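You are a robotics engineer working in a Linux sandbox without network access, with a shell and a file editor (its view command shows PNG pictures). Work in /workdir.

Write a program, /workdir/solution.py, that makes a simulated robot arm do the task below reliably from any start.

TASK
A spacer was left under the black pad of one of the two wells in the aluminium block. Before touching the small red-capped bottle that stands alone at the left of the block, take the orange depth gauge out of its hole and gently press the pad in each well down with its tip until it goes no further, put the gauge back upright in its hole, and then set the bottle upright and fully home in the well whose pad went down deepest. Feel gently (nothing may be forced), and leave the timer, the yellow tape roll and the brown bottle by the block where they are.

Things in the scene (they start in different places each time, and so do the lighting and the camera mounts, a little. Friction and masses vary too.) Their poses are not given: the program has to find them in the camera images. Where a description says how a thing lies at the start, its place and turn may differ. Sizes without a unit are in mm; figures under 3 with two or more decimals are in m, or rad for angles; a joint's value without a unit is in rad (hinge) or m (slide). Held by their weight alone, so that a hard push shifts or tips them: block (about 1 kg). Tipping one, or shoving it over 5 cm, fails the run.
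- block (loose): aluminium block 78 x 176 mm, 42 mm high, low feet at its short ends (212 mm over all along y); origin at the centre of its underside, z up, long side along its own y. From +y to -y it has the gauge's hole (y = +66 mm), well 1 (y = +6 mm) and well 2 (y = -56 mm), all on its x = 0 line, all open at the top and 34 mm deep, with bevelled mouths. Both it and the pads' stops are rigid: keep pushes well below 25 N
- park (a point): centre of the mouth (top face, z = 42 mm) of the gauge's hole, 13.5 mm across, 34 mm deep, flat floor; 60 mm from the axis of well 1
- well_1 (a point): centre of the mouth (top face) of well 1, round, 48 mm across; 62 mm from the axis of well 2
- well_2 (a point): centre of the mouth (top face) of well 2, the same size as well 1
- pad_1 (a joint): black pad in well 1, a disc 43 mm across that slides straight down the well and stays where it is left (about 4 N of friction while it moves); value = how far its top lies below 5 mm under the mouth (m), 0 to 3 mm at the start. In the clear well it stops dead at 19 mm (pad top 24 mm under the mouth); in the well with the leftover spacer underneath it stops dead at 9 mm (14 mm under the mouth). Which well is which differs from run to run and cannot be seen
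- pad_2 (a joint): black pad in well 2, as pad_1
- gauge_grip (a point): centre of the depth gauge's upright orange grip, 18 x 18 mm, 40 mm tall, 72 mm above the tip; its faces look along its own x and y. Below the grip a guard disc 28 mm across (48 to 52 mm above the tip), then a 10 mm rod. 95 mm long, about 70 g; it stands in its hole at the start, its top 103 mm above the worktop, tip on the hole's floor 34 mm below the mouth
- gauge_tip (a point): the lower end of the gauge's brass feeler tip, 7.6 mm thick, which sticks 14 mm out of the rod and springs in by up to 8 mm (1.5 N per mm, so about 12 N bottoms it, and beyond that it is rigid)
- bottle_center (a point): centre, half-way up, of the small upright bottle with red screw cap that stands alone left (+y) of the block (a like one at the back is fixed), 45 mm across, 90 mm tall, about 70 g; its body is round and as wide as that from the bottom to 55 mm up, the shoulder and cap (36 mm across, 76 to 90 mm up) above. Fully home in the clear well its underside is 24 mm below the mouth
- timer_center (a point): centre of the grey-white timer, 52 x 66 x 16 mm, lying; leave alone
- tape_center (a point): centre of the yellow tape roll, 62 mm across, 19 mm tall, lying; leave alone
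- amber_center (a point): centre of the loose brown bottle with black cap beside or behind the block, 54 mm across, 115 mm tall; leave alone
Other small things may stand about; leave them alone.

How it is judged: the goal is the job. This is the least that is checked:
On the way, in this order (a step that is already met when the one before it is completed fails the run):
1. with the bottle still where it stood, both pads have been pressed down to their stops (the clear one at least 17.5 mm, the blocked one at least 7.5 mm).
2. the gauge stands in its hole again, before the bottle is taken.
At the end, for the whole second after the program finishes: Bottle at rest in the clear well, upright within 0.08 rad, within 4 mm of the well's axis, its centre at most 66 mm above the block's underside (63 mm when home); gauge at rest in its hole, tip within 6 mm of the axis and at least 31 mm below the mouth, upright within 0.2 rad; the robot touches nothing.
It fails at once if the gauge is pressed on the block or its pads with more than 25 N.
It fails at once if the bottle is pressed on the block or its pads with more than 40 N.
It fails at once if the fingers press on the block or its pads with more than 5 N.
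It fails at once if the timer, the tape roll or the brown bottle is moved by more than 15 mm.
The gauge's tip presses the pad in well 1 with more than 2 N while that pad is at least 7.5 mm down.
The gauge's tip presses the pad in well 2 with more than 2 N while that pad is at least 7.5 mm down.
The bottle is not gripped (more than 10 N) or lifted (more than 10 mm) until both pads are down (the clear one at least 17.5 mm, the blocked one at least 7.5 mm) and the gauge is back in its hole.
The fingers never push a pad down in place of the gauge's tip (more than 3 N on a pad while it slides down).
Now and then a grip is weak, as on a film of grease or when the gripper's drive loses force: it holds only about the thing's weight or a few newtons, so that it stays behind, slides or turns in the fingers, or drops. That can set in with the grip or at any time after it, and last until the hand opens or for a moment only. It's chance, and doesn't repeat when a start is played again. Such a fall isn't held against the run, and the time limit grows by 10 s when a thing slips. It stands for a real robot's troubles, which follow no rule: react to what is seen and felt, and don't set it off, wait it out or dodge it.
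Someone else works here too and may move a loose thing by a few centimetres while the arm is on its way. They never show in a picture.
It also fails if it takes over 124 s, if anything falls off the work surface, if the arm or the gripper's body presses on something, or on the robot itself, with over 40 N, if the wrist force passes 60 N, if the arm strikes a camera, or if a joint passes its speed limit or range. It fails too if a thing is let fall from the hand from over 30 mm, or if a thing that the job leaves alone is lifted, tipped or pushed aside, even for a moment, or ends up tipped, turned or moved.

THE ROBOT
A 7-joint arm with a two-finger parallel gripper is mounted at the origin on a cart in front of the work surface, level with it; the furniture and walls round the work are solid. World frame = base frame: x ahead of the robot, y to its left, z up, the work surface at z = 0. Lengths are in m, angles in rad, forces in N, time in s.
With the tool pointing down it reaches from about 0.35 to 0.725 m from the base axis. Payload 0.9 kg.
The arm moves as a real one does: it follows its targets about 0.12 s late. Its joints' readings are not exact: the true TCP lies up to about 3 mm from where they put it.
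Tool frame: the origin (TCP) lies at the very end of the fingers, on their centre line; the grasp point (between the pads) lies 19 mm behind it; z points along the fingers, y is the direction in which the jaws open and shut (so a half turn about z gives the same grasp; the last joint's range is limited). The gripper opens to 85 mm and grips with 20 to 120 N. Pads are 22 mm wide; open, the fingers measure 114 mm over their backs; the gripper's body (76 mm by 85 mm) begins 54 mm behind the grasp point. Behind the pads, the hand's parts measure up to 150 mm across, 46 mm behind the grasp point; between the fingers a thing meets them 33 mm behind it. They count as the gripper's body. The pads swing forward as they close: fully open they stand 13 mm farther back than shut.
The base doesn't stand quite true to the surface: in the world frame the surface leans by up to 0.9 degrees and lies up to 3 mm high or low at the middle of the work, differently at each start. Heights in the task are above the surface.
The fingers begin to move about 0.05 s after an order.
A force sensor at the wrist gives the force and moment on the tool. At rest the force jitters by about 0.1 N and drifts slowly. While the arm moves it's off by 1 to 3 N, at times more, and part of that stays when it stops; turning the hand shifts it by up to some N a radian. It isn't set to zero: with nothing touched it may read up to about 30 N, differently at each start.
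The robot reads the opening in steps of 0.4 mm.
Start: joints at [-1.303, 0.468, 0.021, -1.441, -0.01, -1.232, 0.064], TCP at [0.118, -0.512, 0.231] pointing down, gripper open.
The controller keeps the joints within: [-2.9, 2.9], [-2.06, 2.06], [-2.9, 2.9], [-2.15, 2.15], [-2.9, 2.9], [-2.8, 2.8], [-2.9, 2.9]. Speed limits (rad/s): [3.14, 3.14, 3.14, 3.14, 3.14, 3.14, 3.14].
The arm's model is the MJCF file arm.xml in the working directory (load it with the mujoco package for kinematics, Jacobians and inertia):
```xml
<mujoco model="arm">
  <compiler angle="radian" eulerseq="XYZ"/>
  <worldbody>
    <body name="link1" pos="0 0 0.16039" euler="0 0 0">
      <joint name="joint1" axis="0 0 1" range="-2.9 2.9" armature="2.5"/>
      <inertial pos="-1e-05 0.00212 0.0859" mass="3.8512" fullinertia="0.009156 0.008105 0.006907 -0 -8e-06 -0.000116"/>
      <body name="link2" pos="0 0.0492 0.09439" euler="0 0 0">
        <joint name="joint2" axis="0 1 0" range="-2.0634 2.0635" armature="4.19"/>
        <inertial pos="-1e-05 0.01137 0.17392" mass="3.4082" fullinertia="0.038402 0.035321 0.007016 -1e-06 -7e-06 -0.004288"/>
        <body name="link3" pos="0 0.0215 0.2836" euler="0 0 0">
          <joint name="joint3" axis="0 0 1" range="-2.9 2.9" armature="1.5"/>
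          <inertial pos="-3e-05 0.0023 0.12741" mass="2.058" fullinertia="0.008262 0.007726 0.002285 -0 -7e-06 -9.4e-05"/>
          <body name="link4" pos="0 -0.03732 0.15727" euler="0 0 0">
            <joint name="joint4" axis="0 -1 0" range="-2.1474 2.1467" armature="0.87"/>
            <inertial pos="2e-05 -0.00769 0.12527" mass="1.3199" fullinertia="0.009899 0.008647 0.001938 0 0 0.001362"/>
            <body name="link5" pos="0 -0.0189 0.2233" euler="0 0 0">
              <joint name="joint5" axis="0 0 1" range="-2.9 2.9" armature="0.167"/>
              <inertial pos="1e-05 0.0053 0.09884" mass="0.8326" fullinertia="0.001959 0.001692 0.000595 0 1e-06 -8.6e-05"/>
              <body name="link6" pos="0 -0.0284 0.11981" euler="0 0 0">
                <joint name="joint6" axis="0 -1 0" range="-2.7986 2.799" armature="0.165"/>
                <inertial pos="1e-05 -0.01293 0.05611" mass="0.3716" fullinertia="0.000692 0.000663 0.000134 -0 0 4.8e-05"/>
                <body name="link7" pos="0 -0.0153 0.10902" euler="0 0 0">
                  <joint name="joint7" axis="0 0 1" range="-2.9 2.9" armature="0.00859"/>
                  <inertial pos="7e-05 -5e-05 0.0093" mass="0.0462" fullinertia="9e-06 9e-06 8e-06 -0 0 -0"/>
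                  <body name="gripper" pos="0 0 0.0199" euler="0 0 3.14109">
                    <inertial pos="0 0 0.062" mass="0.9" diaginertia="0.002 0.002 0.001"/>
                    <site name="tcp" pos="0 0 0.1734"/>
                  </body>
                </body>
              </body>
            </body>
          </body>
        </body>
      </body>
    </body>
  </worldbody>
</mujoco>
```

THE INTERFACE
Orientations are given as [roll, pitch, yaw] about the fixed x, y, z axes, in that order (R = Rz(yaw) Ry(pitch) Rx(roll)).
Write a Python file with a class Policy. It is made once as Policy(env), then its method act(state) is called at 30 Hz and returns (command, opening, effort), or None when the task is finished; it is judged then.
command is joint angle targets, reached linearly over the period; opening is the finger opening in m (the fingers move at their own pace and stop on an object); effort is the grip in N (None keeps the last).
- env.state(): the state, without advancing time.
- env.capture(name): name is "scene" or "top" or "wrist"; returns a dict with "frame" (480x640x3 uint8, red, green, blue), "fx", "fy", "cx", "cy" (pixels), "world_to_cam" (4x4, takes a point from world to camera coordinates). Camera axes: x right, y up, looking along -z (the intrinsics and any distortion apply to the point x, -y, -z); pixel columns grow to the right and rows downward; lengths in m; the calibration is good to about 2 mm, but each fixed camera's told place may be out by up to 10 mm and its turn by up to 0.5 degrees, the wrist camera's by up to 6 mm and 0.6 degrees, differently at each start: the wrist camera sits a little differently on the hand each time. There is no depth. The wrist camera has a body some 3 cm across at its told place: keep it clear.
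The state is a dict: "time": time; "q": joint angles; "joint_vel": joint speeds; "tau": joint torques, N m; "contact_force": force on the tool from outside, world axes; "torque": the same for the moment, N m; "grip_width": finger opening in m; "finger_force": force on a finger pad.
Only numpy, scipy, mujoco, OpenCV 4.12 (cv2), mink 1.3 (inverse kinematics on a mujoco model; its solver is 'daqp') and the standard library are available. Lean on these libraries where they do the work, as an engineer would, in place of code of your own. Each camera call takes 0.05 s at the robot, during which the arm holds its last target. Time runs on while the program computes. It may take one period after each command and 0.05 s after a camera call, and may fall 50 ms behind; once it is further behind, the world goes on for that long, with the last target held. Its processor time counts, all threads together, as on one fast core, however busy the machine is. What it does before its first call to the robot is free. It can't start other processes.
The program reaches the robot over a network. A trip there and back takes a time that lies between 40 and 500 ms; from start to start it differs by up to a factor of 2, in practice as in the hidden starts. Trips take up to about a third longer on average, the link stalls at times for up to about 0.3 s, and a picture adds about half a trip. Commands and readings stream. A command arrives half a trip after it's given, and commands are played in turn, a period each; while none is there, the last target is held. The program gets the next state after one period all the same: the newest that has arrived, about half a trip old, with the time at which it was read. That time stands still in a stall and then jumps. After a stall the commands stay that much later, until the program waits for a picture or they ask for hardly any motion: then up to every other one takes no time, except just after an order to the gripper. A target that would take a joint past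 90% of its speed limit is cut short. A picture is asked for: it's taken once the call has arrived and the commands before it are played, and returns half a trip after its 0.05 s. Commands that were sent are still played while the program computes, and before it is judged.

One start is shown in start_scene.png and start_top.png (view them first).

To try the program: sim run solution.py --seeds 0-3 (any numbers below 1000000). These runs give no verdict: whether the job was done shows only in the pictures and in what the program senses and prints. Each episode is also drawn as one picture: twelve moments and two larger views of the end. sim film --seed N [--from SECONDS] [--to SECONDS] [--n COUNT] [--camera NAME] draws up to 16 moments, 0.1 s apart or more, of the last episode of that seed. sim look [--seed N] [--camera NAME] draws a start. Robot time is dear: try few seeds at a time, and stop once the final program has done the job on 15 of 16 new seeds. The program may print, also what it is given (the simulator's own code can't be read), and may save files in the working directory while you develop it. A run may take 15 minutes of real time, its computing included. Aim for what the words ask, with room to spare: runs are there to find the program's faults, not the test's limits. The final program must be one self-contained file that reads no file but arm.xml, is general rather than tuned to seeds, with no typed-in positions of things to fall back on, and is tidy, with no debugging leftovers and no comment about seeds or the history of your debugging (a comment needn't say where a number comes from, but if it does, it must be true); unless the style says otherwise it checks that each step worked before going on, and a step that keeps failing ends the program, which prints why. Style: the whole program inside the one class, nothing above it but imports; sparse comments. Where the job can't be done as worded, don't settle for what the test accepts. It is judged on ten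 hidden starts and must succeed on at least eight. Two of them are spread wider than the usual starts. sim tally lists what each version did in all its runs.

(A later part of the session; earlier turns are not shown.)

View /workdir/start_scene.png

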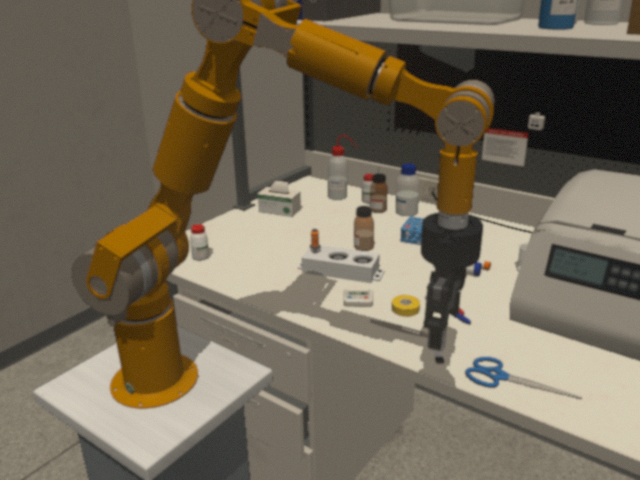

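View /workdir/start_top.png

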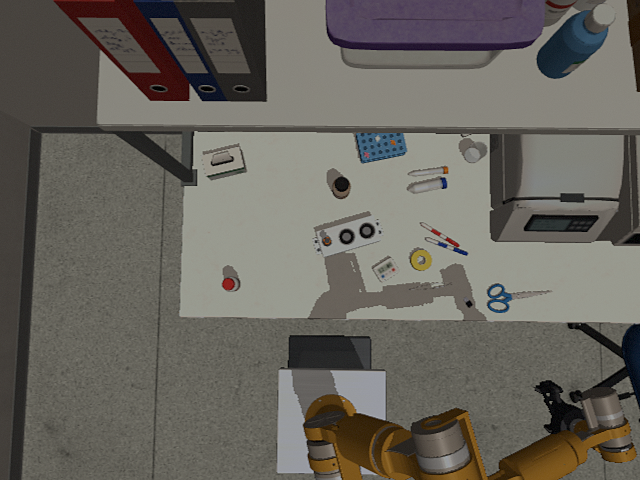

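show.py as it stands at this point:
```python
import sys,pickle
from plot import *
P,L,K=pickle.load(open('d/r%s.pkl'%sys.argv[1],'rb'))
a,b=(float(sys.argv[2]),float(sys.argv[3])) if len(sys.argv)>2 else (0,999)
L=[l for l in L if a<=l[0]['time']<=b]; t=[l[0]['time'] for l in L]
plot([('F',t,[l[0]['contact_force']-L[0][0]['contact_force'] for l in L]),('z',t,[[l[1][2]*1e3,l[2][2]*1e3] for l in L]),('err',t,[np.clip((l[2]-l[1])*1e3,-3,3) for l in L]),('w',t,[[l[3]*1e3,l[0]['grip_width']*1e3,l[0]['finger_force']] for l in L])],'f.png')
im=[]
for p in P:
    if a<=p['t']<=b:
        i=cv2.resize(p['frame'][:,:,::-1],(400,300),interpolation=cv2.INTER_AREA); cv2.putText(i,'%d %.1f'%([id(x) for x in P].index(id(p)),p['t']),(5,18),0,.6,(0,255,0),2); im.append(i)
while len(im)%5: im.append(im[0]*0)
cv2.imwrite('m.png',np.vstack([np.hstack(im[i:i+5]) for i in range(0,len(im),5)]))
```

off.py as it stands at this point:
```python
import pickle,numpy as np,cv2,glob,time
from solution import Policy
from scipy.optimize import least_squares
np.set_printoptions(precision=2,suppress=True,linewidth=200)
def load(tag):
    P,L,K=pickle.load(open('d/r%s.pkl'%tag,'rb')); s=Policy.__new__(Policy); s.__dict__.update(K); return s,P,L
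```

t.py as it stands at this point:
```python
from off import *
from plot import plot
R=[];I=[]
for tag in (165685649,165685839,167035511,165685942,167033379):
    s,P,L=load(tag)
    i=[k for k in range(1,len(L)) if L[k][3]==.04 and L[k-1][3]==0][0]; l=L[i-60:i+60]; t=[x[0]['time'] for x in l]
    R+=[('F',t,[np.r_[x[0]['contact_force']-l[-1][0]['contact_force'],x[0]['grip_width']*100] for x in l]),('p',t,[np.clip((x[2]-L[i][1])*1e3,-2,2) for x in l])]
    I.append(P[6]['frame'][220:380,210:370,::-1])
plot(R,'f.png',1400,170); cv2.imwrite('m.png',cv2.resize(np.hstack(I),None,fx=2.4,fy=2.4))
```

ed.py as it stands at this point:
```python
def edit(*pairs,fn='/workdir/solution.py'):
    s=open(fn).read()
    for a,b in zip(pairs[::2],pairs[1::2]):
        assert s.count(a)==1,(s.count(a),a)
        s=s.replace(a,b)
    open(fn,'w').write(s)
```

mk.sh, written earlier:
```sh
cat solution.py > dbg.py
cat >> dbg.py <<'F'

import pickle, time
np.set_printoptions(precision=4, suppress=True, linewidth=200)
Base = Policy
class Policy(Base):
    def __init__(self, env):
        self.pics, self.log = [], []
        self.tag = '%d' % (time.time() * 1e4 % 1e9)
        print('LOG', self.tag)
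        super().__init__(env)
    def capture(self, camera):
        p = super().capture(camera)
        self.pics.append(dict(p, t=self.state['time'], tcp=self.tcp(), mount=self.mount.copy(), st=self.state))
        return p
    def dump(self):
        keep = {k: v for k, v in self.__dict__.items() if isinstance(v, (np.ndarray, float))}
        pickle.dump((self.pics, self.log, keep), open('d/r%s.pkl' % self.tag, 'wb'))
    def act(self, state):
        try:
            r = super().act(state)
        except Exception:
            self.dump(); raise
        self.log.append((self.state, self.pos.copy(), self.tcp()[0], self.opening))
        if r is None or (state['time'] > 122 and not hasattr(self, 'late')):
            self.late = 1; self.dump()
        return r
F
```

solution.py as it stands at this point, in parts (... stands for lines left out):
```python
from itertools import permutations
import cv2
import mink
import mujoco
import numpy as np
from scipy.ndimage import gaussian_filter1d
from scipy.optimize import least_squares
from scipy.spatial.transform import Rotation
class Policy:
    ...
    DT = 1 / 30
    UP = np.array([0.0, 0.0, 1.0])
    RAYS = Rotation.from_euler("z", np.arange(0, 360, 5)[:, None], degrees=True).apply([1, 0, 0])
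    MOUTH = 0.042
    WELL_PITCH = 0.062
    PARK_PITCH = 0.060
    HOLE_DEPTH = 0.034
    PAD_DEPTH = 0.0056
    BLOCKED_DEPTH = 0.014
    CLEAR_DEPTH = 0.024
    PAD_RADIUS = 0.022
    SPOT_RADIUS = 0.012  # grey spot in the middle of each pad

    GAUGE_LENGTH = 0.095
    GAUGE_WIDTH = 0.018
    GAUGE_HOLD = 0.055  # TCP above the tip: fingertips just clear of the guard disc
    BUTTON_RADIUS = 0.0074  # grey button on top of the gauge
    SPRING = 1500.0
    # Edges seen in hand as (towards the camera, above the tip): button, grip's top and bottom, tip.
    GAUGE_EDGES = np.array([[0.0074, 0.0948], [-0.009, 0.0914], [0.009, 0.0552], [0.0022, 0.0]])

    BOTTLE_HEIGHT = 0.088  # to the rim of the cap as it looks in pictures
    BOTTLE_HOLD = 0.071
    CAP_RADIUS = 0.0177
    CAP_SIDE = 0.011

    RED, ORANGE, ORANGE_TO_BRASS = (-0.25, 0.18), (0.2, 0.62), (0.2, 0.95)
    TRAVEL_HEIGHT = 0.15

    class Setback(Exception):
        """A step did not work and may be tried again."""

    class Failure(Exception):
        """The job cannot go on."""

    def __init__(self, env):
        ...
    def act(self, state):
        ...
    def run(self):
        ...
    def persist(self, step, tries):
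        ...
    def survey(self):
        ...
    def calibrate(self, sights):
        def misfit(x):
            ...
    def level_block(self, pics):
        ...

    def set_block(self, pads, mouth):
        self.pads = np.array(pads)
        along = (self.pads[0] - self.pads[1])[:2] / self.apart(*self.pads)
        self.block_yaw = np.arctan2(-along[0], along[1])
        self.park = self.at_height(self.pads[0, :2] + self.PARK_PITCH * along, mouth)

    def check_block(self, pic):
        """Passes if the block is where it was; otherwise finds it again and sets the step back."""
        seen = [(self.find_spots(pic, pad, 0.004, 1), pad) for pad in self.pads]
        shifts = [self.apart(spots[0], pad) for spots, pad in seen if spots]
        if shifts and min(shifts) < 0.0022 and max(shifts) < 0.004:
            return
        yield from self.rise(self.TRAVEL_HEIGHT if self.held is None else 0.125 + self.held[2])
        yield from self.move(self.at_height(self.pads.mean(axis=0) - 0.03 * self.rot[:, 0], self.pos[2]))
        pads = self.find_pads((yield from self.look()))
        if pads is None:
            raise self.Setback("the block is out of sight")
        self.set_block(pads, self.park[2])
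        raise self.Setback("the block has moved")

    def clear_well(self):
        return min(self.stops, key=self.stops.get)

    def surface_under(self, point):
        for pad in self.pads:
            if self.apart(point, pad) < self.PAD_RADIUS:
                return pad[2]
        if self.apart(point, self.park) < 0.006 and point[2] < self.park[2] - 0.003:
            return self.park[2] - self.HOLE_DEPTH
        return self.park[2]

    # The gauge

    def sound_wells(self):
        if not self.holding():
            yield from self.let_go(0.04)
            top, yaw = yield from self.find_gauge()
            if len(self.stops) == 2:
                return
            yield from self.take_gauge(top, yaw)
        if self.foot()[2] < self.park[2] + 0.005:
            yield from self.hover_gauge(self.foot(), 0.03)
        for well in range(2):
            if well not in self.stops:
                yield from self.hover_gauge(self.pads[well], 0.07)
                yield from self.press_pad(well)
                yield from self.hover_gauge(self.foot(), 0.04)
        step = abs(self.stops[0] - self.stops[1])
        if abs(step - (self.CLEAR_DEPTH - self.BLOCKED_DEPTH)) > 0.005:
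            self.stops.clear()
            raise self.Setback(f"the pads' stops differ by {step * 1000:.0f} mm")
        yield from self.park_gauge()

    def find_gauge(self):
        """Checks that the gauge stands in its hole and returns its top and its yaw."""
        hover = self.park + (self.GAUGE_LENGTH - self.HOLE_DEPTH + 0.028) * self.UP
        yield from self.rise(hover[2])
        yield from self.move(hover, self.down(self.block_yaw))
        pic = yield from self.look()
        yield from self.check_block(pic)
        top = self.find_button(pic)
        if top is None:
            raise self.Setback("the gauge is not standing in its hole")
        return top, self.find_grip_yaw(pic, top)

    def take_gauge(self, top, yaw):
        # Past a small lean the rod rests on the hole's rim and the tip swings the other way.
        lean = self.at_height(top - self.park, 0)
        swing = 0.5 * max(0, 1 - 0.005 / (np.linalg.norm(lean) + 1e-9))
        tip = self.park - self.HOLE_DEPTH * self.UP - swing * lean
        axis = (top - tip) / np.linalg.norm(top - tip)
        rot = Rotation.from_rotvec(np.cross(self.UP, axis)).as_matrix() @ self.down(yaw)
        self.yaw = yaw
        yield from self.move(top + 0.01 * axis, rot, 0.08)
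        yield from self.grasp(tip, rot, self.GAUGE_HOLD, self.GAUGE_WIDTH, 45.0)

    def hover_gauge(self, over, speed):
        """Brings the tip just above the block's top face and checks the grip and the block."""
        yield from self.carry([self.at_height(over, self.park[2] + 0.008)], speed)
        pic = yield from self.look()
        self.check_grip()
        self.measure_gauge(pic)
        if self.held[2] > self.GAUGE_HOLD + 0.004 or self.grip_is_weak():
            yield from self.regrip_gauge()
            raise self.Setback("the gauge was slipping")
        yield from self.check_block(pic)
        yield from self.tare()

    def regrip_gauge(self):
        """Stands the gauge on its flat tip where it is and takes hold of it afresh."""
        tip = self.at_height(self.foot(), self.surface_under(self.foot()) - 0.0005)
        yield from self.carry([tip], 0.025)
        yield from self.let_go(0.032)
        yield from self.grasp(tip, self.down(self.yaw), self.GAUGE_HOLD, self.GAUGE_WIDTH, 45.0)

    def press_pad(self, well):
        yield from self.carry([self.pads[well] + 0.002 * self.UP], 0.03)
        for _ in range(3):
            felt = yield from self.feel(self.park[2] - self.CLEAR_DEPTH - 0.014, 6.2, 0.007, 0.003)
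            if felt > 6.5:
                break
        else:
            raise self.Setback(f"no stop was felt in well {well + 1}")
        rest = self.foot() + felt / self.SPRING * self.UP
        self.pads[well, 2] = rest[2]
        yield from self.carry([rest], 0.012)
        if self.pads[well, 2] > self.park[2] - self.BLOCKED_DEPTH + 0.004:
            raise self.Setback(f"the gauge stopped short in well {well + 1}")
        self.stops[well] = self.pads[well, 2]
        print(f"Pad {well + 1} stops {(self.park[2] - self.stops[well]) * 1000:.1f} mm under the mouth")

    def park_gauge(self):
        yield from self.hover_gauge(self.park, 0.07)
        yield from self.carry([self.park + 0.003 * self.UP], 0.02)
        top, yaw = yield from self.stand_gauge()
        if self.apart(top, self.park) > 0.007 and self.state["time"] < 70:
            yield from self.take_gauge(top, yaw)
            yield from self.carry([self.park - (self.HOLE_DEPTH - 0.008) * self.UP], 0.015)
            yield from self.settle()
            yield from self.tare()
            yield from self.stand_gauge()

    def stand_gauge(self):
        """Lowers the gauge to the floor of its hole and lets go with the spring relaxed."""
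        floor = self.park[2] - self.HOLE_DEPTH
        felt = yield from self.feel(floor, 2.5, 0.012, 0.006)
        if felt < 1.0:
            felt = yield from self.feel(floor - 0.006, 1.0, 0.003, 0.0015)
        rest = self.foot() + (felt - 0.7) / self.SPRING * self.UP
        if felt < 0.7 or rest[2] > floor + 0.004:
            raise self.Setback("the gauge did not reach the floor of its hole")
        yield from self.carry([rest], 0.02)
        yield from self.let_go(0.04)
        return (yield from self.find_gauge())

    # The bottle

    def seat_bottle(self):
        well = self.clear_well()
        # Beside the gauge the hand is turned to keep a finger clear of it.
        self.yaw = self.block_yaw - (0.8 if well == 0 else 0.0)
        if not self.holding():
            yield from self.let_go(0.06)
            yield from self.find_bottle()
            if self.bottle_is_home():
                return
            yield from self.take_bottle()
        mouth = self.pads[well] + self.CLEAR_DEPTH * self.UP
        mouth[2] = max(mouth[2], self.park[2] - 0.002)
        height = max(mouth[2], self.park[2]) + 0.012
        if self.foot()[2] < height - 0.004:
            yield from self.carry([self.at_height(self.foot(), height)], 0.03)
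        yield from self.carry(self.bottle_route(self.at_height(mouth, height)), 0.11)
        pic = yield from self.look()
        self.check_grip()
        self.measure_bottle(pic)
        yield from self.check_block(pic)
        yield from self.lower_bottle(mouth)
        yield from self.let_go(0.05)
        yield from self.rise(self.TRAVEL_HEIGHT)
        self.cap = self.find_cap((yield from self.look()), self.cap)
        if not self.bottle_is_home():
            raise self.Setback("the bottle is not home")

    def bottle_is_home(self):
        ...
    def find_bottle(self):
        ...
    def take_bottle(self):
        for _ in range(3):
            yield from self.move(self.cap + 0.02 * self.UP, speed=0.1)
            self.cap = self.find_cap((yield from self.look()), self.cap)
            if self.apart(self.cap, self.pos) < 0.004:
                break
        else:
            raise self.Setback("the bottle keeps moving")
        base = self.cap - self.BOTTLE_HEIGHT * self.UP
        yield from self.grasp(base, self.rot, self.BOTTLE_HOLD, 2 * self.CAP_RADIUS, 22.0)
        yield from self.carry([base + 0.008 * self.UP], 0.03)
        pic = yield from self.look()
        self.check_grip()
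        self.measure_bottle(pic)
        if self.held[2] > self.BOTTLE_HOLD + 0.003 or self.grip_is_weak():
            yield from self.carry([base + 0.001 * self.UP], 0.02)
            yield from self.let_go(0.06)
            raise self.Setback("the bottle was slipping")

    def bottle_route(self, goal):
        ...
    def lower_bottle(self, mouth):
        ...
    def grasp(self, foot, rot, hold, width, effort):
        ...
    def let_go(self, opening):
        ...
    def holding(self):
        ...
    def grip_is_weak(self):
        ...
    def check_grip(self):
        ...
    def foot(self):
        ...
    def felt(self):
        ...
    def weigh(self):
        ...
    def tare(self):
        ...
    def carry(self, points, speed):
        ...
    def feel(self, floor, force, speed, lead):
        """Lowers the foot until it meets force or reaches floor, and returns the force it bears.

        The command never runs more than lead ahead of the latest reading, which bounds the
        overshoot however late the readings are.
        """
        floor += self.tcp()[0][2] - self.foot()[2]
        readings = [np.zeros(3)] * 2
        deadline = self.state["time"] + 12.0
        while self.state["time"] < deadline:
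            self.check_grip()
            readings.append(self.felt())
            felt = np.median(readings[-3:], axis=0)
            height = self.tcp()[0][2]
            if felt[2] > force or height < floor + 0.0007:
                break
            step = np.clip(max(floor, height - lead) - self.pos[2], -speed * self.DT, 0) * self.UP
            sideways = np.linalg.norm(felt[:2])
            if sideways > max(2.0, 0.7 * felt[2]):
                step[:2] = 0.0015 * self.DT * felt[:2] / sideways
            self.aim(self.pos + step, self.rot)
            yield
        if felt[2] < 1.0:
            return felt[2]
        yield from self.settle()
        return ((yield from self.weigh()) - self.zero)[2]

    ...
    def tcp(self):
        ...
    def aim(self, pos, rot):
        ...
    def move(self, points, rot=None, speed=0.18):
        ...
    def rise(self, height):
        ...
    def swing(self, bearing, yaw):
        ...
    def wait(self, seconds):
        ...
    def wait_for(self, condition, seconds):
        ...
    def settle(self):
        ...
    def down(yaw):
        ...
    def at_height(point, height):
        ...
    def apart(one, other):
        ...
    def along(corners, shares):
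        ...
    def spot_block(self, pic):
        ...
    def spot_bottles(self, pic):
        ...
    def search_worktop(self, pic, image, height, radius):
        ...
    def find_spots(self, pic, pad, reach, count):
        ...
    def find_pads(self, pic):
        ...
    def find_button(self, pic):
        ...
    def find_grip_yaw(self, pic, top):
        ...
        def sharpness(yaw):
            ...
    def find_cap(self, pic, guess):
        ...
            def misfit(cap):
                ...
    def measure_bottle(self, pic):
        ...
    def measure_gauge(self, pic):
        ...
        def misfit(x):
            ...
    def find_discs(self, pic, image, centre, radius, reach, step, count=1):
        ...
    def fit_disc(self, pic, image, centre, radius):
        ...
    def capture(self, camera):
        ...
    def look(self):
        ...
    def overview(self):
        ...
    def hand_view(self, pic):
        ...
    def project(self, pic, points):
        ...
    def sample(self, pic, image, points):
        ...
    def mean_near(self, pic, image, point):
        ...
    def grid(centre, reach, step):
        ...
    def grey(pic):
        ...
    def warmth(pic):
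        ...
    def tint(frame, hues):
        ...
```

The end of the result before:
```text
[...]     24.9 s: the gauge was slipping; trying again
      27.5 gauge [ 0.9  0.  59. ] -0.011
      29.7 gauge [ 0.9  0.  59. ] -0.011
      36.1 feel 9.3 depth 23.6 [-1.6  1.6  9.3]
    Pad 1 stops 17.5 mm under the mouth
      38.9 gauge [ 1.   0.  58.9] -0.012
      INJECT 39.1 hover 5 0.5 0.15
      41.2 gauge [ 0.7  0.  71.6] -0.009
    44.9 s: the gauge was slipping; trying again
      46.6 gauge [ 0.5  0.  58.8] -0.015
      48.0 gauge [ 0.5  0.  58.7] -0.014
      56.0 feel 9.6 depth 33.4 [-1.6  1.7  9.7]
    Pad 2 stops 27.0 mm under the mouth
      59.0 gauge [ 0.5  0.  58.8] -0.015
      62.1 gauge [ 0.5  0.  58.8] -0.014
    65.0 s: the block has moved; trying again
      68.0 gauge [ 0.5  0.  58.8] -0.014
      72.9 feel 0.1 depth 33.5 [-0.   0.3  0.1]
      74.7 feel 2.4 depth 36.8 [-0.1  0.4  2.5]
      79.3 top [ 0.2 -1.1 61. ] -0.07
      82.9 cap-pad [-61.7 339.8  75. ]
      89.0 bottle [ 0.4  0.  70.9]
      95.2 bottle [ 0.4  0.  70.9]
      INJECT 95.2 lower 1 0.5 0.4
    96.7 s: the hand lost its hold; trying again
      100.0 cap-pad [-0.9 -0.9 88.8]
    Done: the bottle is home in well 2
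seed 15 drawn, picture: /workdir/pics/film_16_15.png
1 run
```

```bash
cd /workdir; cp $(sim film --seed 14 --from 74.3 --to 77.6 --n 12 --camera wrist | awk '{print $2}') f.png; python show.py 170518620 13 69; cp $(ls -t pics/part* | head -1) f.png
```

View /workdir/f.png

View /workdir/m.png

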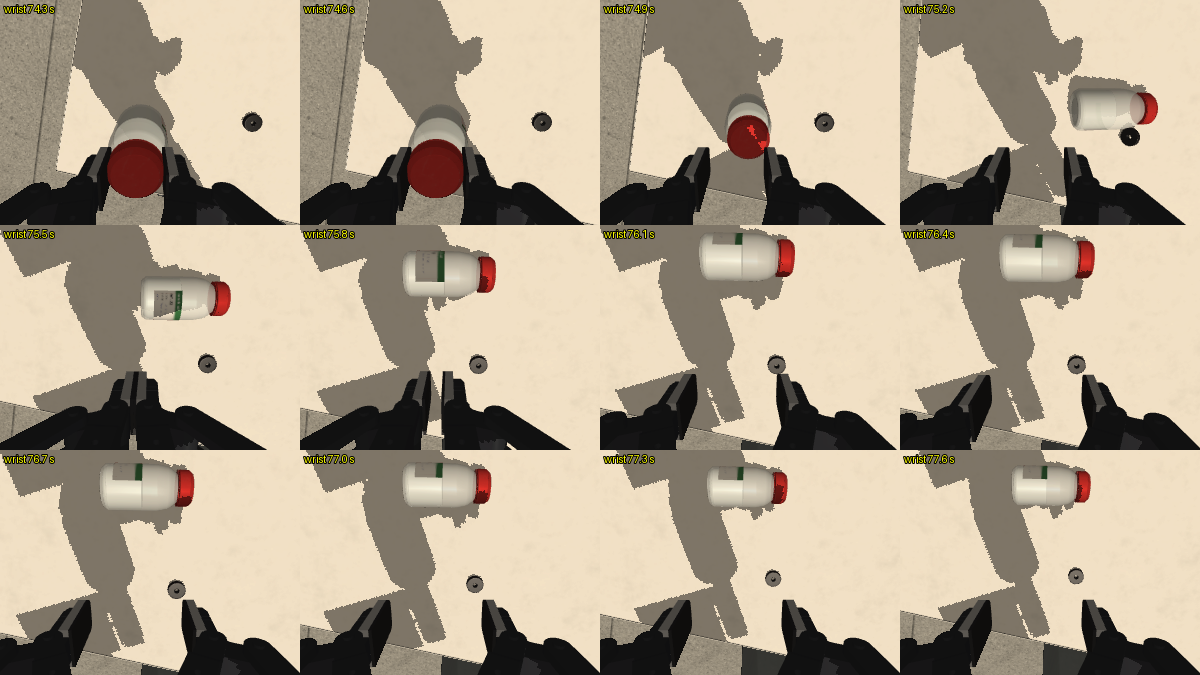

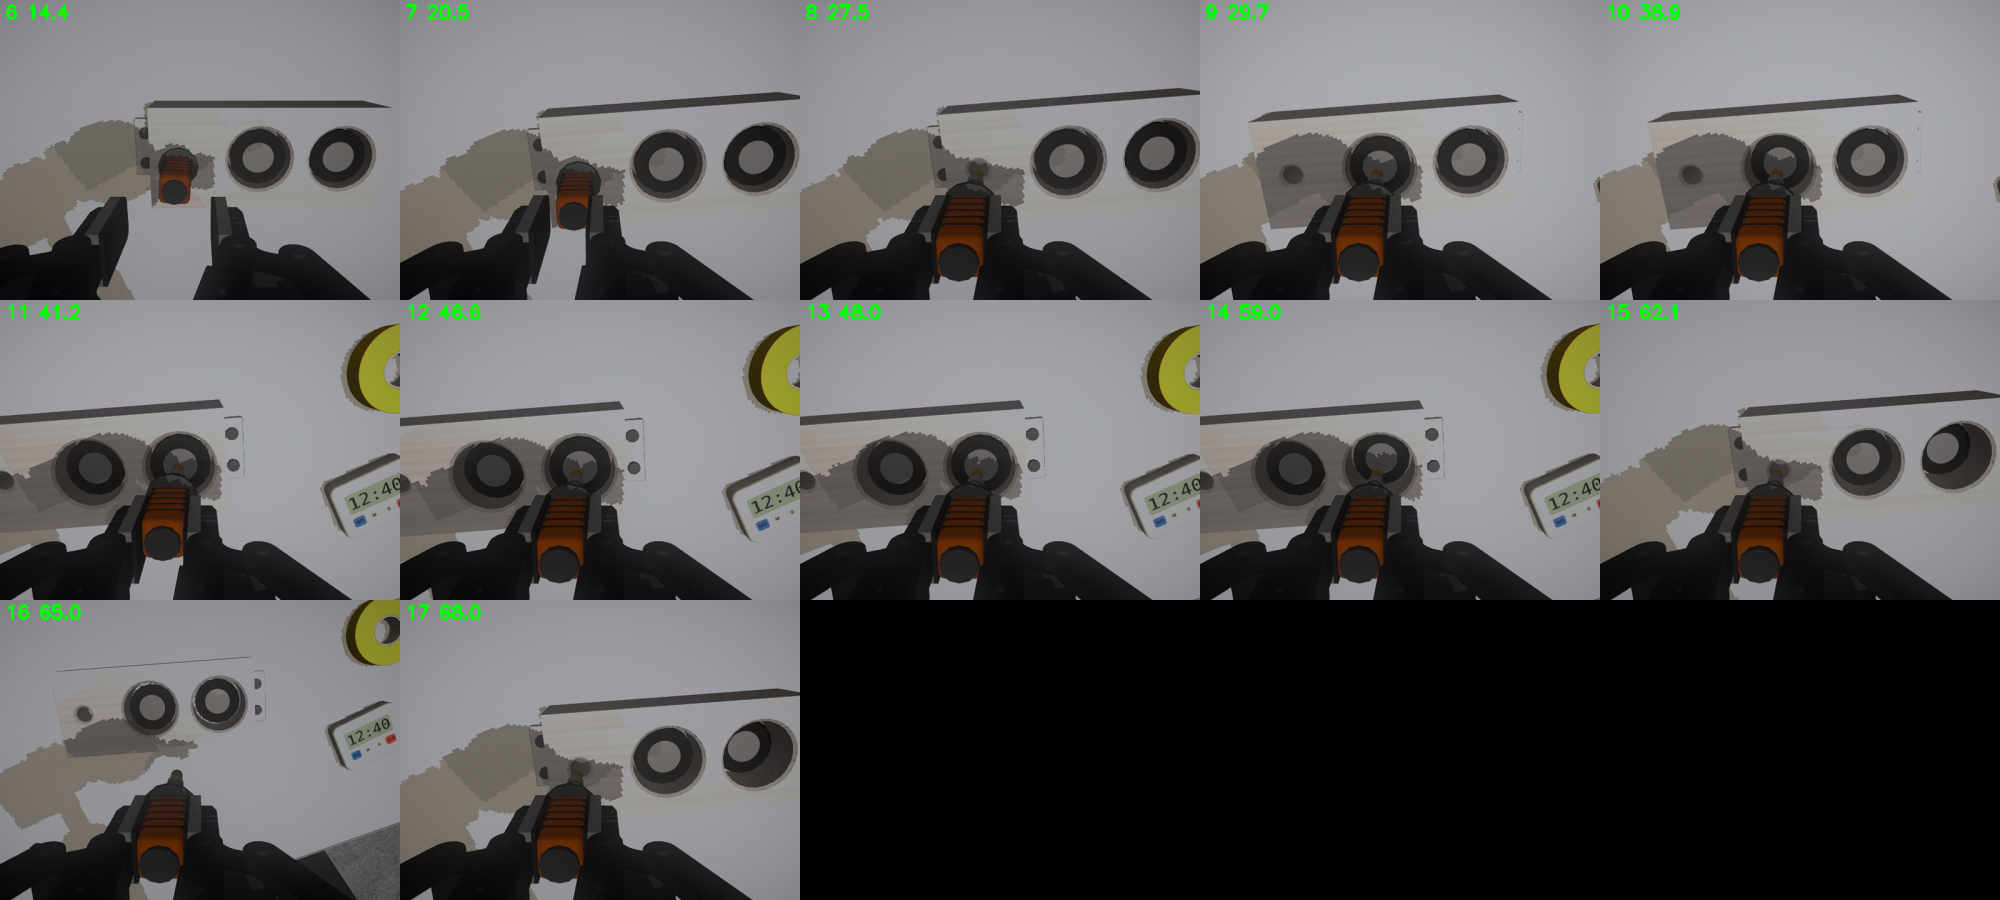

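```bash
cd /workdir; cat > t.py <<'E'
from off import *
from scipy.spatial.transform import Rotation
A=[]
for tag in (159546069,159543983,159543464,165685942,165687209,165685649,165685839,167033379,167035511,168912201,170518620):
    s,P,L=load(tag)
    G=[p for p in P if p['st']['grip_width']<.0185]; p=G[-1] if tag>168e6 else G[0]
    z=s.park[2]; s.level_block(P[2:6])
    i=[k for k in range(1,len(L)) if L[k][3]==.04 and L[k-1][3]==0][0]; l=L[i-200:i]; F=np.array([x[0]['contact_force'][2] for x in l]); F-=np.median(F[:40]); Z=np.array([x[2][2] for x in l]); m=(F>1)&(F<3)&(np.arange(200)<=F.argmax())
    hold=np.mean(Z[m]+F[m]/1500)-(s.park[2]-.034)
    s.held=s.UP*.055; s.measure_gauge(p); v=s.hand_view(p); o=-s.tint(p['frame'],s.ORANGE)
    c=s.find_discs(v,o,s.UP*(.095-hold),.0074,.005,.0005)[0][0]; c,r,q=s.fit_disc(v,o,c,.0074)
    print(tag,round(hold*1e3,1),s.held*1e3,round(s.held_pitch,3),c*1e3,round(r*1e3,3),round(q,2))
E
python t.py
```

```text
159546069 56.8 [-0.73  0.   57.04] -0.006 [-1.13  0.19 38.19] 7.467 0.78
159543983 57.4 [-0.7   0.   57.18] -0.006 [-1.33 -0.62 37.58] 7.52 0.72
159543464 57.3 [-0.41  0.   57.22] -0.008 [-1.05  0.41 37.69] 7.504 0.74
165685942 57.7 [-1.29  0.   58.15] 0.006 [-0.12  1.11 37.32] 7.523 0.74
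165687209 57.0 [-1.23  0.   56.26] 0.001 [-1.42  0.17 38.02] 7.533 0.78
165685649 56.6 [-1.05  0.   56.18] 0.0 [-1.18 -0.49 38.42] 7.453 0.76
165685839 56.1 [-0.35  0.   57.06] -0.003 [ 0.33  1.34 38.87] 7.484 0.76
167033379 56.9 [-0.38  0.   57.45] -0.002 [-0.11 -0.45 38.14] 7.484 0.76
167035511 56.3 [-1.61  0.   56.46] 0.01 [-0.43  0.64 38.66] 7.527 0.76
168912201 56.6 [-0.7   0.   55.66] -0.005 [-1.83 -0.76 38.39] 7.52 0.78
170518620 57.8 [ 0.46  0.   58.81] -0.014 [-0.04  0.22 37.24] 7.538 0.78
```

```bash
cd /workdir; cat > t.py <<'E'
from off import *
I=[]
for tag in (159545727,159546069,159543983,159543464,165685942,165687209,165685649,165685839,167033379,167035511,168912201,170518620):
    s,P,L=load(tag); o=[]
    for p in P[1:6]:
        v=s.hand_view(p); z=np.arange(0,.03,.0001); w=p['st']['grip_width']/2
        r=[]
        for sg in (1,-1):
            g=s.sample(v,s.grey(p),np.stack(np.broadcast_arrays(.011,sg*(w+np.linspace(.002,.005,5)),z[:,None]),-1)).mean(1)
            r.append(z[np.abs(np.gradient(cv2.GaussianBlur(g[:,None],(1,15),3)[:,0])).argmax()])
        o+=r
    i=[k for k in range(1,len(L)) if L[k][3]==0 and L[k-1][3]>0]
    fz=lambda k:np.mean([x[0]['contact_force'][2] for x in L[k-3:k]])
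    print(tag,s.mount[:3,3]*1e3,'tip z',round(np.median(o)*1e3,1),[(round(fz(k)-fz(k-45),1),round(fz(k+30)-fz(k),1)) for k in (i[0],i[-1])])
    p=[p for p in P if p['st']['grip_width']<.0185][0]; I.append(p['frame'][240:400,210:360,::-1])
cv2.imwrite('m.png',cv2.resize(cv2.convertScaleAbs(np.vstack([np.hstack(I[:6]),np.hstack(I[6:])]),alpha=2),None,fx=2,fy=2))
E
python t.py
```

View /workdir/m.png

```text
159545727 [ 1.33  1.5  -0.54] tip z 13.6 [(np.float64(-0.2), np.float64(0.3)), (np.float64(0.0), np.float64(11.3))]
159546069 [3.02 3.73 1.36] tip z 13.8 [(np.float64(0.2), np.float64(0.5)), (np.float64(-0.2), np.float64(11.8))]
159543983 [ 2.78 -2.04  7.26] tip z 13.9 [(np.float64(0.0), np.float64(0.2)), (np.float64(-0.3), np.float64(11.6))]
159543464 [ 0.31 -1.04  3.85] tip z 13.3 [(np.float64(0.1), np.float64(0.3)), (np.float64(-0.3), np.float64(9.8))]
165685942 [ 0.48 -2.44  4.14] tip z 13.7 [(np.float64(0.1), np.float64(3.1)), (np.float64(-0.2), np.float64(6.9))]
165687209 [ 3.8  -0.48  4.55] tip z 15.9 [(np.float64(0.1), np.float64(2.1)), (np.float64(-0.2), np.float64(7.3))]
165685649 [-2.23 -2.37 -0.42] tip z 14.7 [(np.float64(0.0), np.float64(1.5)), (np.float64(-0.1), np.float64(5.3))]
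165685839 [ 4.15 -3.49 -0.91] tip z 15.4 [(np.float64(-0.4), np.float64(0.7)), (np.float64(-0.0), np.float64(5.6))]
167033379 [0.9  0.33 7.44] tip z 14.0 [(np.float64(-0.1), np.float64(2.3)), (np.float64(-0.2), np.float64(5.5))]
167035511 [ 4.75 -0.6   5.08] tip z 16.2 [(np.float64(-0.2), np.float64(1.2)), (np.float64(0.0), np.float64(14.1))]
168912201 [ 2.26 -2.78  2.68] tip z 15.4 [(np.float64(-0.0), np.float64(1.3)), (np.float64(-0.1), np.float64(12.5))]
170518620 [-3.13 -0.68  5.76] tip z 13.0 [(np.float64(0.0), np.float64(1.5)), (np.float64(0.1), np.float64(9.4))]
```

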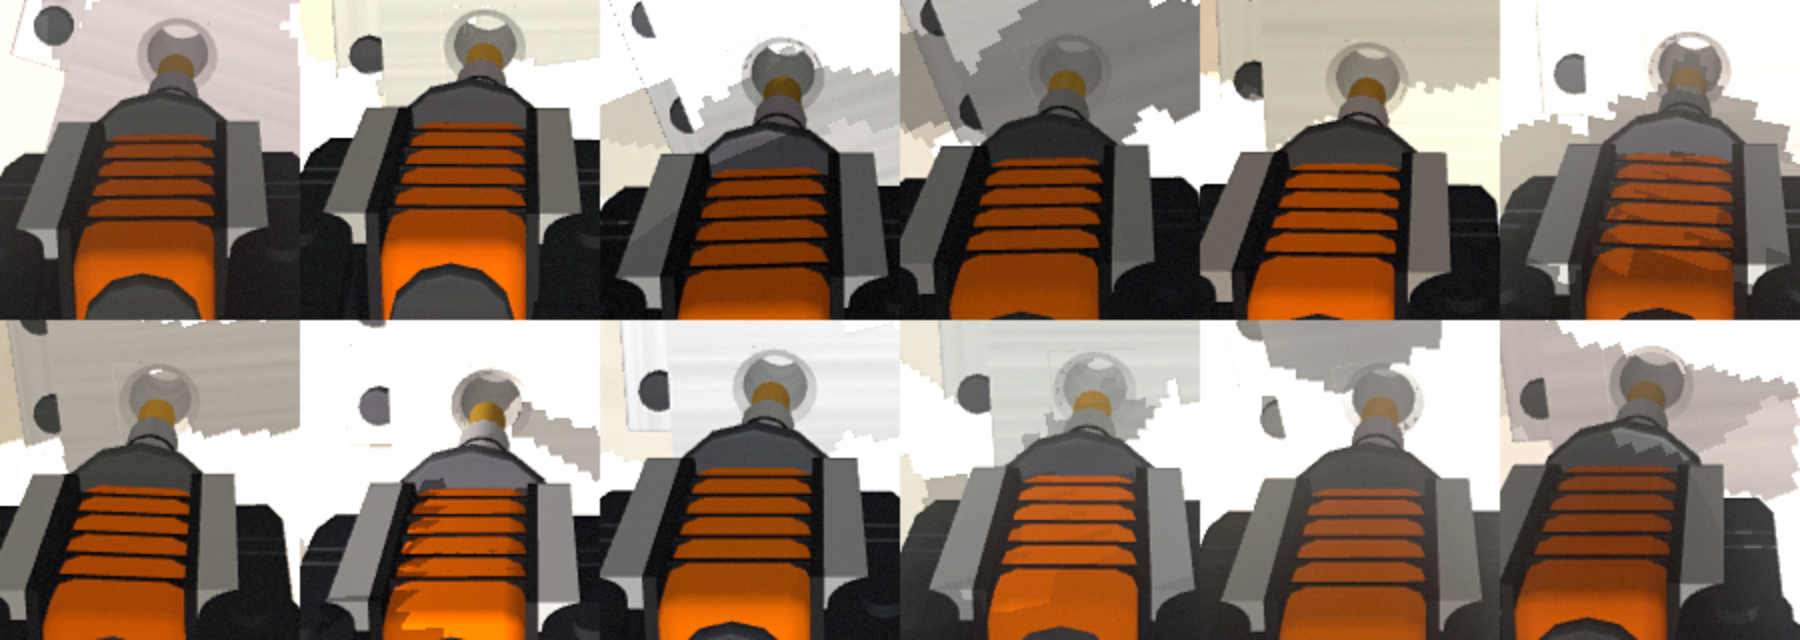

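```bash
cd /workdir; python - <<'E'
s=open('solution.py').read()
a=s.index('    def check_block('); b=s.index('    # The bottle\n')
s=s[:a]+'''    def check_block(self, pic):
        """Passes if the block is where it was; otherwise finds it again and sets the step back."""
        shifts = [self.apart(spot, pad) for pad in self.pads for spot in self.find_spots(pic, pad, 0.006, 1)]
        if not shifts or min(shifts) > 0.003 or max(shifts) > 0.005:
            yield from self.relocate_block()
            raise self.Setback("the block was not seen in its place")

    def relocate_block(self):
        yield from self.rise(self.TRAVEL_HEIGHT if self.held is None else 0.125 + self.held[2])
        yield from self.move(self.at_height(self.pads.mean(axis=0) - 0.03 * self.rot[:, 0], self.pos[2]))
        pads = self.find_pads((yield from self.look()))
        if pads is None:
            raise self.Setback("the block is out of sight")
        self.set_block(pads, self.park[2])

    def clear_well(self):
        return min(self.stops, key=self.stops.get)

    # The gauge

    def sound_wells(self):
        if not self.holding():
            yield from self.let_go(0.04)
            top, yaw = yield from self.find_gauge()
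            if len(self.stops) == 2:
                self.check_stops()
                return
            yield from self.take_gauge(top, yaw)
        if self.foot()[2] < self.park[2] + 0.005:
            yield from self.hover_gauge(self.foot(), 0.03)
        for well in range(2):
            if well not in self.stops:
                yield from self.press_pad(well)
        self.check_stops()
        yield from self.park_gauge()

    def check_stops(self):
        step = abs(self.stops[0] - self.stops[1])
        if abs(step - (self.CLEAR_DEPTH - self.BLOCKED_DEPTH)) > 0.006:
            self.stops.clear()
            raise self.Setback(f"the pads' stops differ by {step * 1000:.0f} mm")

    def find_gauge(self):
        """Checks that the gauge stands in its hole and returns its top and its yaw."""
        hover = self.park + (self.GAUGE_LENGTH - self.HOLE_DEPTH + 0.028) * self.UP
        yield from self.rise(hover[2])
        yield from self.move(hover, self.down(self.block_yaw))
        pic = yield from self.look()
        yield from self.check_block(pic)
        top = self.find_button(pic)
        if top is None:
            raise self.Setback("the gauge is not standing in its hole")
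        return top, self.find_grip_yaw(pic, top)

    def take_gauge(self, top, yaw):
        # Past a small lean the rod rests on the hole's rim and the tip swings the other way.
        lean = self.at_height(top - self.park, 0)
        swing = 0.5 * max(0, 1 - 0.005 / (np.linalg.norm(lean) + 1e-9))
        tip = self.park - self.HOLE_DEPTH * self.UP - swing * lean
        axis = (top - tip) / np.linalg.norm(top - tip)
        rot = Rotation.from_rotvec(np.cross(self.UP, axis)).as_matrix() @ self.down(yaw)
        self.yaw = yaw
        yield from self.move(top + 0.01 * axis, rot, 0.08)
        yield from self.grasp(tip, rot, self.GAUGE_HOLD, self.GAUGE_WIDTH, self.GAUGE_EFFORT)

    def hover_gauge(self, over, speed):
        """Brings the tip just above the block's top face and checks the grip; returns the picture."""
        yield from self.carry([self.at_height(over, self.park[2] + 0.008)], speed)
        pic = yield from self.look()
        self.check_grip()
        self.measure_gauge(pic)
        if self.held[2] > self.GAUGE_HOLD + 0.007 or self.grip_is_weak():
            yield from self.regrip_gauge()
            raise self.Setback("the gauge was slipping")
        yield from self.tare()
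        return pic

    def regrip_gauge(self):
        """Stands the gauge on its tip where it is and takes hold of it afresh."""
        tip = self.foot()
        floor = next((pad[2] for pad in self.pads if self.apart(tip, pad) < self.PAD_RADIUS), self.park[2])
        if self.apart(tip, self.park) < 0.01:
            tip, floor = self.at_height(self.park, tip[2]), self.park[2] - self.HOLE_DEPTH
        yield from self.carry([tip], 0.02)
        yield from self.settle()
        felt = yield from self.feel(floor - 0.001, 1.8, 0.012, 0.003)
        tip[2] = max(floor, self.foot()[2] + felt / self.SPRING) - 0.0005
        yield from self.carry([tip], 0.02)
        yield from self.let_go(0.032)
        yield from self.grasp(tip, self.down(self.yaw), self.GAUGE_HOLD, self.GAUGE_WIDTH, self.GAUGE_EFFORT)

    def press_pad(self, well):
        yield from self.check_block((yield from self.hover_gauge(self.pads[well], 0.07)))
        yield from self.carry([self.pads[well] + 0.002 * self.UP], 0.03)
        for _ in range(3):
            felt = yield from self.feel(self.park[2] - self.CLEAR_DEPTH - 0.016, 6.2, 0.007, 0.003)
            if felt > 6.5:
                break
        else:
            raise self.Setback(f"no stop was felt in well {well + 1}")
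        rest = self.foot() + felt / self.SPRING * self.UP
        self.pads[well, 2] = min(rest[2], self.pads[well, 2])
        if rest[2] > self.park[2] - self.BLOCKED_DEPTH + 0.004:
            raise self.Setback(f"the gauge stopped short in well {well + 1}")
        self.stops[well], hold = rest[2], self.held[2]
        yield from self.carry([rest], 0.012)
        yield from self.hover_gauge(rest, 0.04)
        # A gauge that slid up in the fingers made the stop seem that much deeper.
        self.stops[well] = self.pads[well, 2] = rest[2] + max(0.0, hold - self.held[2])
        print(f"Pad {well + 1} stops {(self.park[2] - self.stops[well]) * 1000:.1f} mm under the mouth")

    def park_gauge(self):
        yield from self.check_block((yield from self.hover_gauge(self.park, 0.07)))
        yield from self.carry([self.park + 0.003 * self.UP], 0.02)
        top, yaw = yield from self.stand_gauge()
        if self.apart(top, self.park) > 0.007 and self.state["time"] < self.LAST_STRAIGHTENING:
            yield from self.take_gauge(top, yaw)
            yield from self.carry([self.park - (self.HOLE_DEPTH - 0.008) * self.UP], 0.015)
            yield from self.settle()
            yield from self.tare()
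            yield from self.stand_gauge()

    def stand_gauge(self):
        """Lowers the gauge to the floor of its hole and lets go with the spring relaxed."""
        floor = self.park[2] - self.HOLE_DEPTH
        felt = yield from self.feel(floor, 2.5, 0.012, 0.006)
        if felt < 1.0:
            felt = yield from self.feel(floor - 0.006, 1.0, 0.003, 0.0015)
        rest = self.foot() + (felt - self.GAUGE_WEIGHT) / self.SPRING * self.UP
        if felt < 0.4 or rest[2] > floor + 0.004:
            yield from self.hover_gauge(rest, 0.03)
            yield from self.relocate_block()
            raise self.Setback("the gauge did not reach the floor of its hole")
        yield from self.carry([rest], 0.02)
        yield from self.let_go(0.04)
        return (yield from self.find_gauge())

'''+s[b:]
open('solution.py','w').write(s)
from ed import edit
edit('GAUGE_HOLD = 0.055 ','GAUGE_WEIGHT = 0.7\n    GAUGE_EFFORT = 45.0\n    GAUGE_HOLD = 0.054 ',
'    BOTTLE_HOLD = 0.071\n','    BOTTLE_HOLD = 0.071  # TCP above the underside: fingertips on the cap\n    BOTTLE_EFFORT = 22.0\n',
'2 * self.CAP_RADIUS, 22.0)','2 * self.CAP_RADIUS, self.BOTTLE_EFFORT)',
'    TRAVEL_HEIGHT = 0.15\n','    TRAVEL_HEIGHT = 0.15\n    LAST_STRAIGHTENING = 70.0  # later than this, the time left is needed for the bottle\n',
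'self.BOTTLE_HOLD + 0.003 or','self.BOTTLE_HOLD + 0.005 or',
'''        if felt[2] < 1.0:
            return felt[2]
''','''        if felt[2] < min(1.0, force):
            return felt[2]
''',
'height)), 0.11)','height)), 0.09)')
edit("min(1.0, force)","1.0")
E
sh mk.sh; sim run dbg.py --seeds 16-23 > o.txt; grep -Ev ' (gauge \[|feel|cal) ?|drawn' o.txt
```

```text
seed 16: ran (107.92 s, 0.23 s of it while the program computed)
  peaks (forces smoothed over 0.04 s; joint_speed as a share of its limit): {'wrist_N': 9.01, 'joint_speed': 0.42}; upsets: ['bottle was moved 20 mm at 77.0 s']
  printed:
    LOG 177971828
      14.4 top [-0.6  0.9 61. ] 0.07
    19.3 s: the grasp missed; trying again
      22.2 top [-0.5  1.2 61. ] 0.1
    27.1 s: the grasp missed; trying again
      30.1 top [-0.7  1.6 61. ] 0.1
    Pad 1 stops 24.6 mm under the mouth
    Pad 2 stops 14.3 mm under the mouth
      74.8 top [ 0.3  1.3 61. ] 0.1
      78.6 cap-pad [ -5.1 372.8  67.4]
      84.9 bottle [ 0.3  0.  71. ]
      92.8 bottle [ 0.3  0.  70.8]
      106.3 cap-pad [ 0.5  1.  88.3]
    Done: the bottle is home in well 1
seed 17: ran (85.34 s, 0.14 s of it while the program computed)
  peaks (forces smoothed over 0.04 s; joint_speed as a share of its limit): {'wrist_N': 9.08, 'joint_speed': 0.41}
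  printed:
    LOG 177971828
      13.6 top [-1.3  0.1 61. ] 0.03
    Pad 1 stops 15.2 mm under the mouth
    Pad 2 stops 25.8 mm under the mouth
      54.7 top [-1.3 -1.6 61. ] 0.03
      57.4 cap-pad [-12.2 220.4  72.3]
      63.0 bottle [-0.2  0.  71.2]
      68.7 bottle [-0.6  0.  74.3]
      83.8 cap-pad [-0.1  0.6 88.1]
    Done: the bottle is home in well 2
seed 18: ran (89.15 s, 0.21 s of it while the program computed)
  peaks (forces smoothed over 0.04 s; joint_speed as a share of its limit): {'wrist_N': 8.8, 'joint_speed': 0.4}; upsets: ['bottle was moved 35 mm at 59.3 s']
  printed:
    LOG 177971841
      14.3 top [-1.9  0.3 61. ] 0.14
    Pad 1 stops 14.7 mm under the mouth
    Pad 2 stops 25.2 mm under the mouth
      56.8 top [-1.7  0.1 61. ] 0.14
      60.6 cap-pad [-182.7  341.1   68.7]
      66.8 bottle [-0.3  0.  71. ]
      74.2 bottle [-0.2  0.  70.7]
      87.6 cap-pad [-0.6  0.9 87.7]
    Done: the bottle is home in well 2
seed 19: ran (91.76 s, 0.2 s of it while the program computed)
  peaks (forces smoothed over 0.04 s; joint_speed as a share of its limit): {'wrist_N': 9.22, 'joint_speed': 0.47}
  printed:
    LOG 177973645
      14.3 top [-1.9  0.2 61. ] -0.03
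    Pad 1 stops 15.4 mm under the mouth
    Pad 2 stops 26.1 mm under the mouth
      58.9 top [-0.3  0.9 61. ] -0.03
      62.4 cap-pad [ 67.9 362.7  71.4]
      68.5 bottle [-0.1  0.  70.8]
      75.9 bottle [-0.3  0.  71.2]
      90.2 cap-pad [-0.2  0.6 86.3]
    Done: the bottle is home in well 2
seed 20: ran (63.03 s, 0.07 s of it while the program computed)
  peaks (forces smoothed over 0.04 s; joint_speed as a share of its limit): {'wrist_N': 2.33, 'joint_speed': 0.46}
  printed:
    LOG 179347174
      12.3 top [-0.8  0.5 61. ] 0.17
    17.1 s: the grasp missed; trying again
      19.7 top [-0.9  0.7 61. ] 0.17
    24.4 s: the grasp missed; trying again
      27.0 top [-1.   0.6 61. ] 0.17
    31.7 s: the grasp missed; trying again
      34.4 top [-0.8  1.  61. ] 0.17
    39.3 s: the grasp missed; trying again
      41.9 top [-0.9  0.8 61. ] 0.17
    46.6 s: the grasp missed; trying again
      49.3 top [-1.1  0.9 61. ] 0.17
    54.1 s: the grasp missed; trying again
      56.7 top [-0.8  0.8 61. ] 0.17
    Stopped: sound_wells failed 7 times, last because the grasp missed
seed 21: ran (78.42 s, 0.21 s of it while the program computed)
  peaks (forces smoothed over 0.04 s; joint_speed as a share of its limit): {'wrist_N': 9.36, 'joint_speed': 0.41}
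  printed:
    LOG 179472887
      13.4 top [ 0.3  1.  61. ] 0.1
    Pad 1 stops 24.6 mm under the mouth
    Pad 2 stops 13.9 mm under the mouth
      52.2 top [ 1.4  1.1 61. ] 0.1
      54.9 cap-pad [-52.6 175.   70.3]
      60.2 bottle [ 0.1  0.  71.4]
      65.5 bottle [ 0.1  0.  71.3]
      76.9 cap-pad [ 0.1  0.4 89. ]
    Done: the bottle is home in well 1
seed 22: ran (92.4 s, 0.23 s of it while the program computed)
  peaks (forces smoothed over 0.04 s; joint_speed as a share of its limit): {'wrist_N': 9.45, 'joint_speed': 0.46}
  printed:
    LOG 179510489
      14.2 top [-0.4  0.3 61. ] -0.07
    Pad 1 stops 14.3 mm under the mouth
    Pad 2 stops 24.2 mm under the mouth
      57.4 top [ 0.1  0.3 61. ] -0.07
      60.8 cap-pad [-47.6 366.4  68.3]
      66.9 bottle [-0.1  0.  70.9]
      74.4 bottle [-0.   0.  70.7]
      90.8 cap-pad [-0.4  0.9 87.5]
    Done: the bottle is home in well 2
seed 23: ran (83.69 s, 0.19 s of it while the program computed)
  peaks (forces smoothed over 0.04 s; joint_speed as a share of its limit): {'wrist_N': 9.01, 'joint_speed': 0.43}; upsets: ['bottle was moved 27 mm at 4.3 s']
  printed:
    LOG 179703600
      13.8 top [-1.  1. 61.] 0.03
    Pad 1 stops 24.4 mm under the mouth
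    Pad 2 stops 13.9 mm under the mouth
      54.6 top [-0.7  0.8 61. ] 0.03
      57.4 cap-pad [137.4 194.5  69.4]
      63.1 bottle [ 0.   0.  71.2]
      69.2 bottle [ 0.1  0.  71.1]
      82.2 cap-pad [ 0.8  0.5 88.7]
    Done: the bottle is home in well 1
8 run
```

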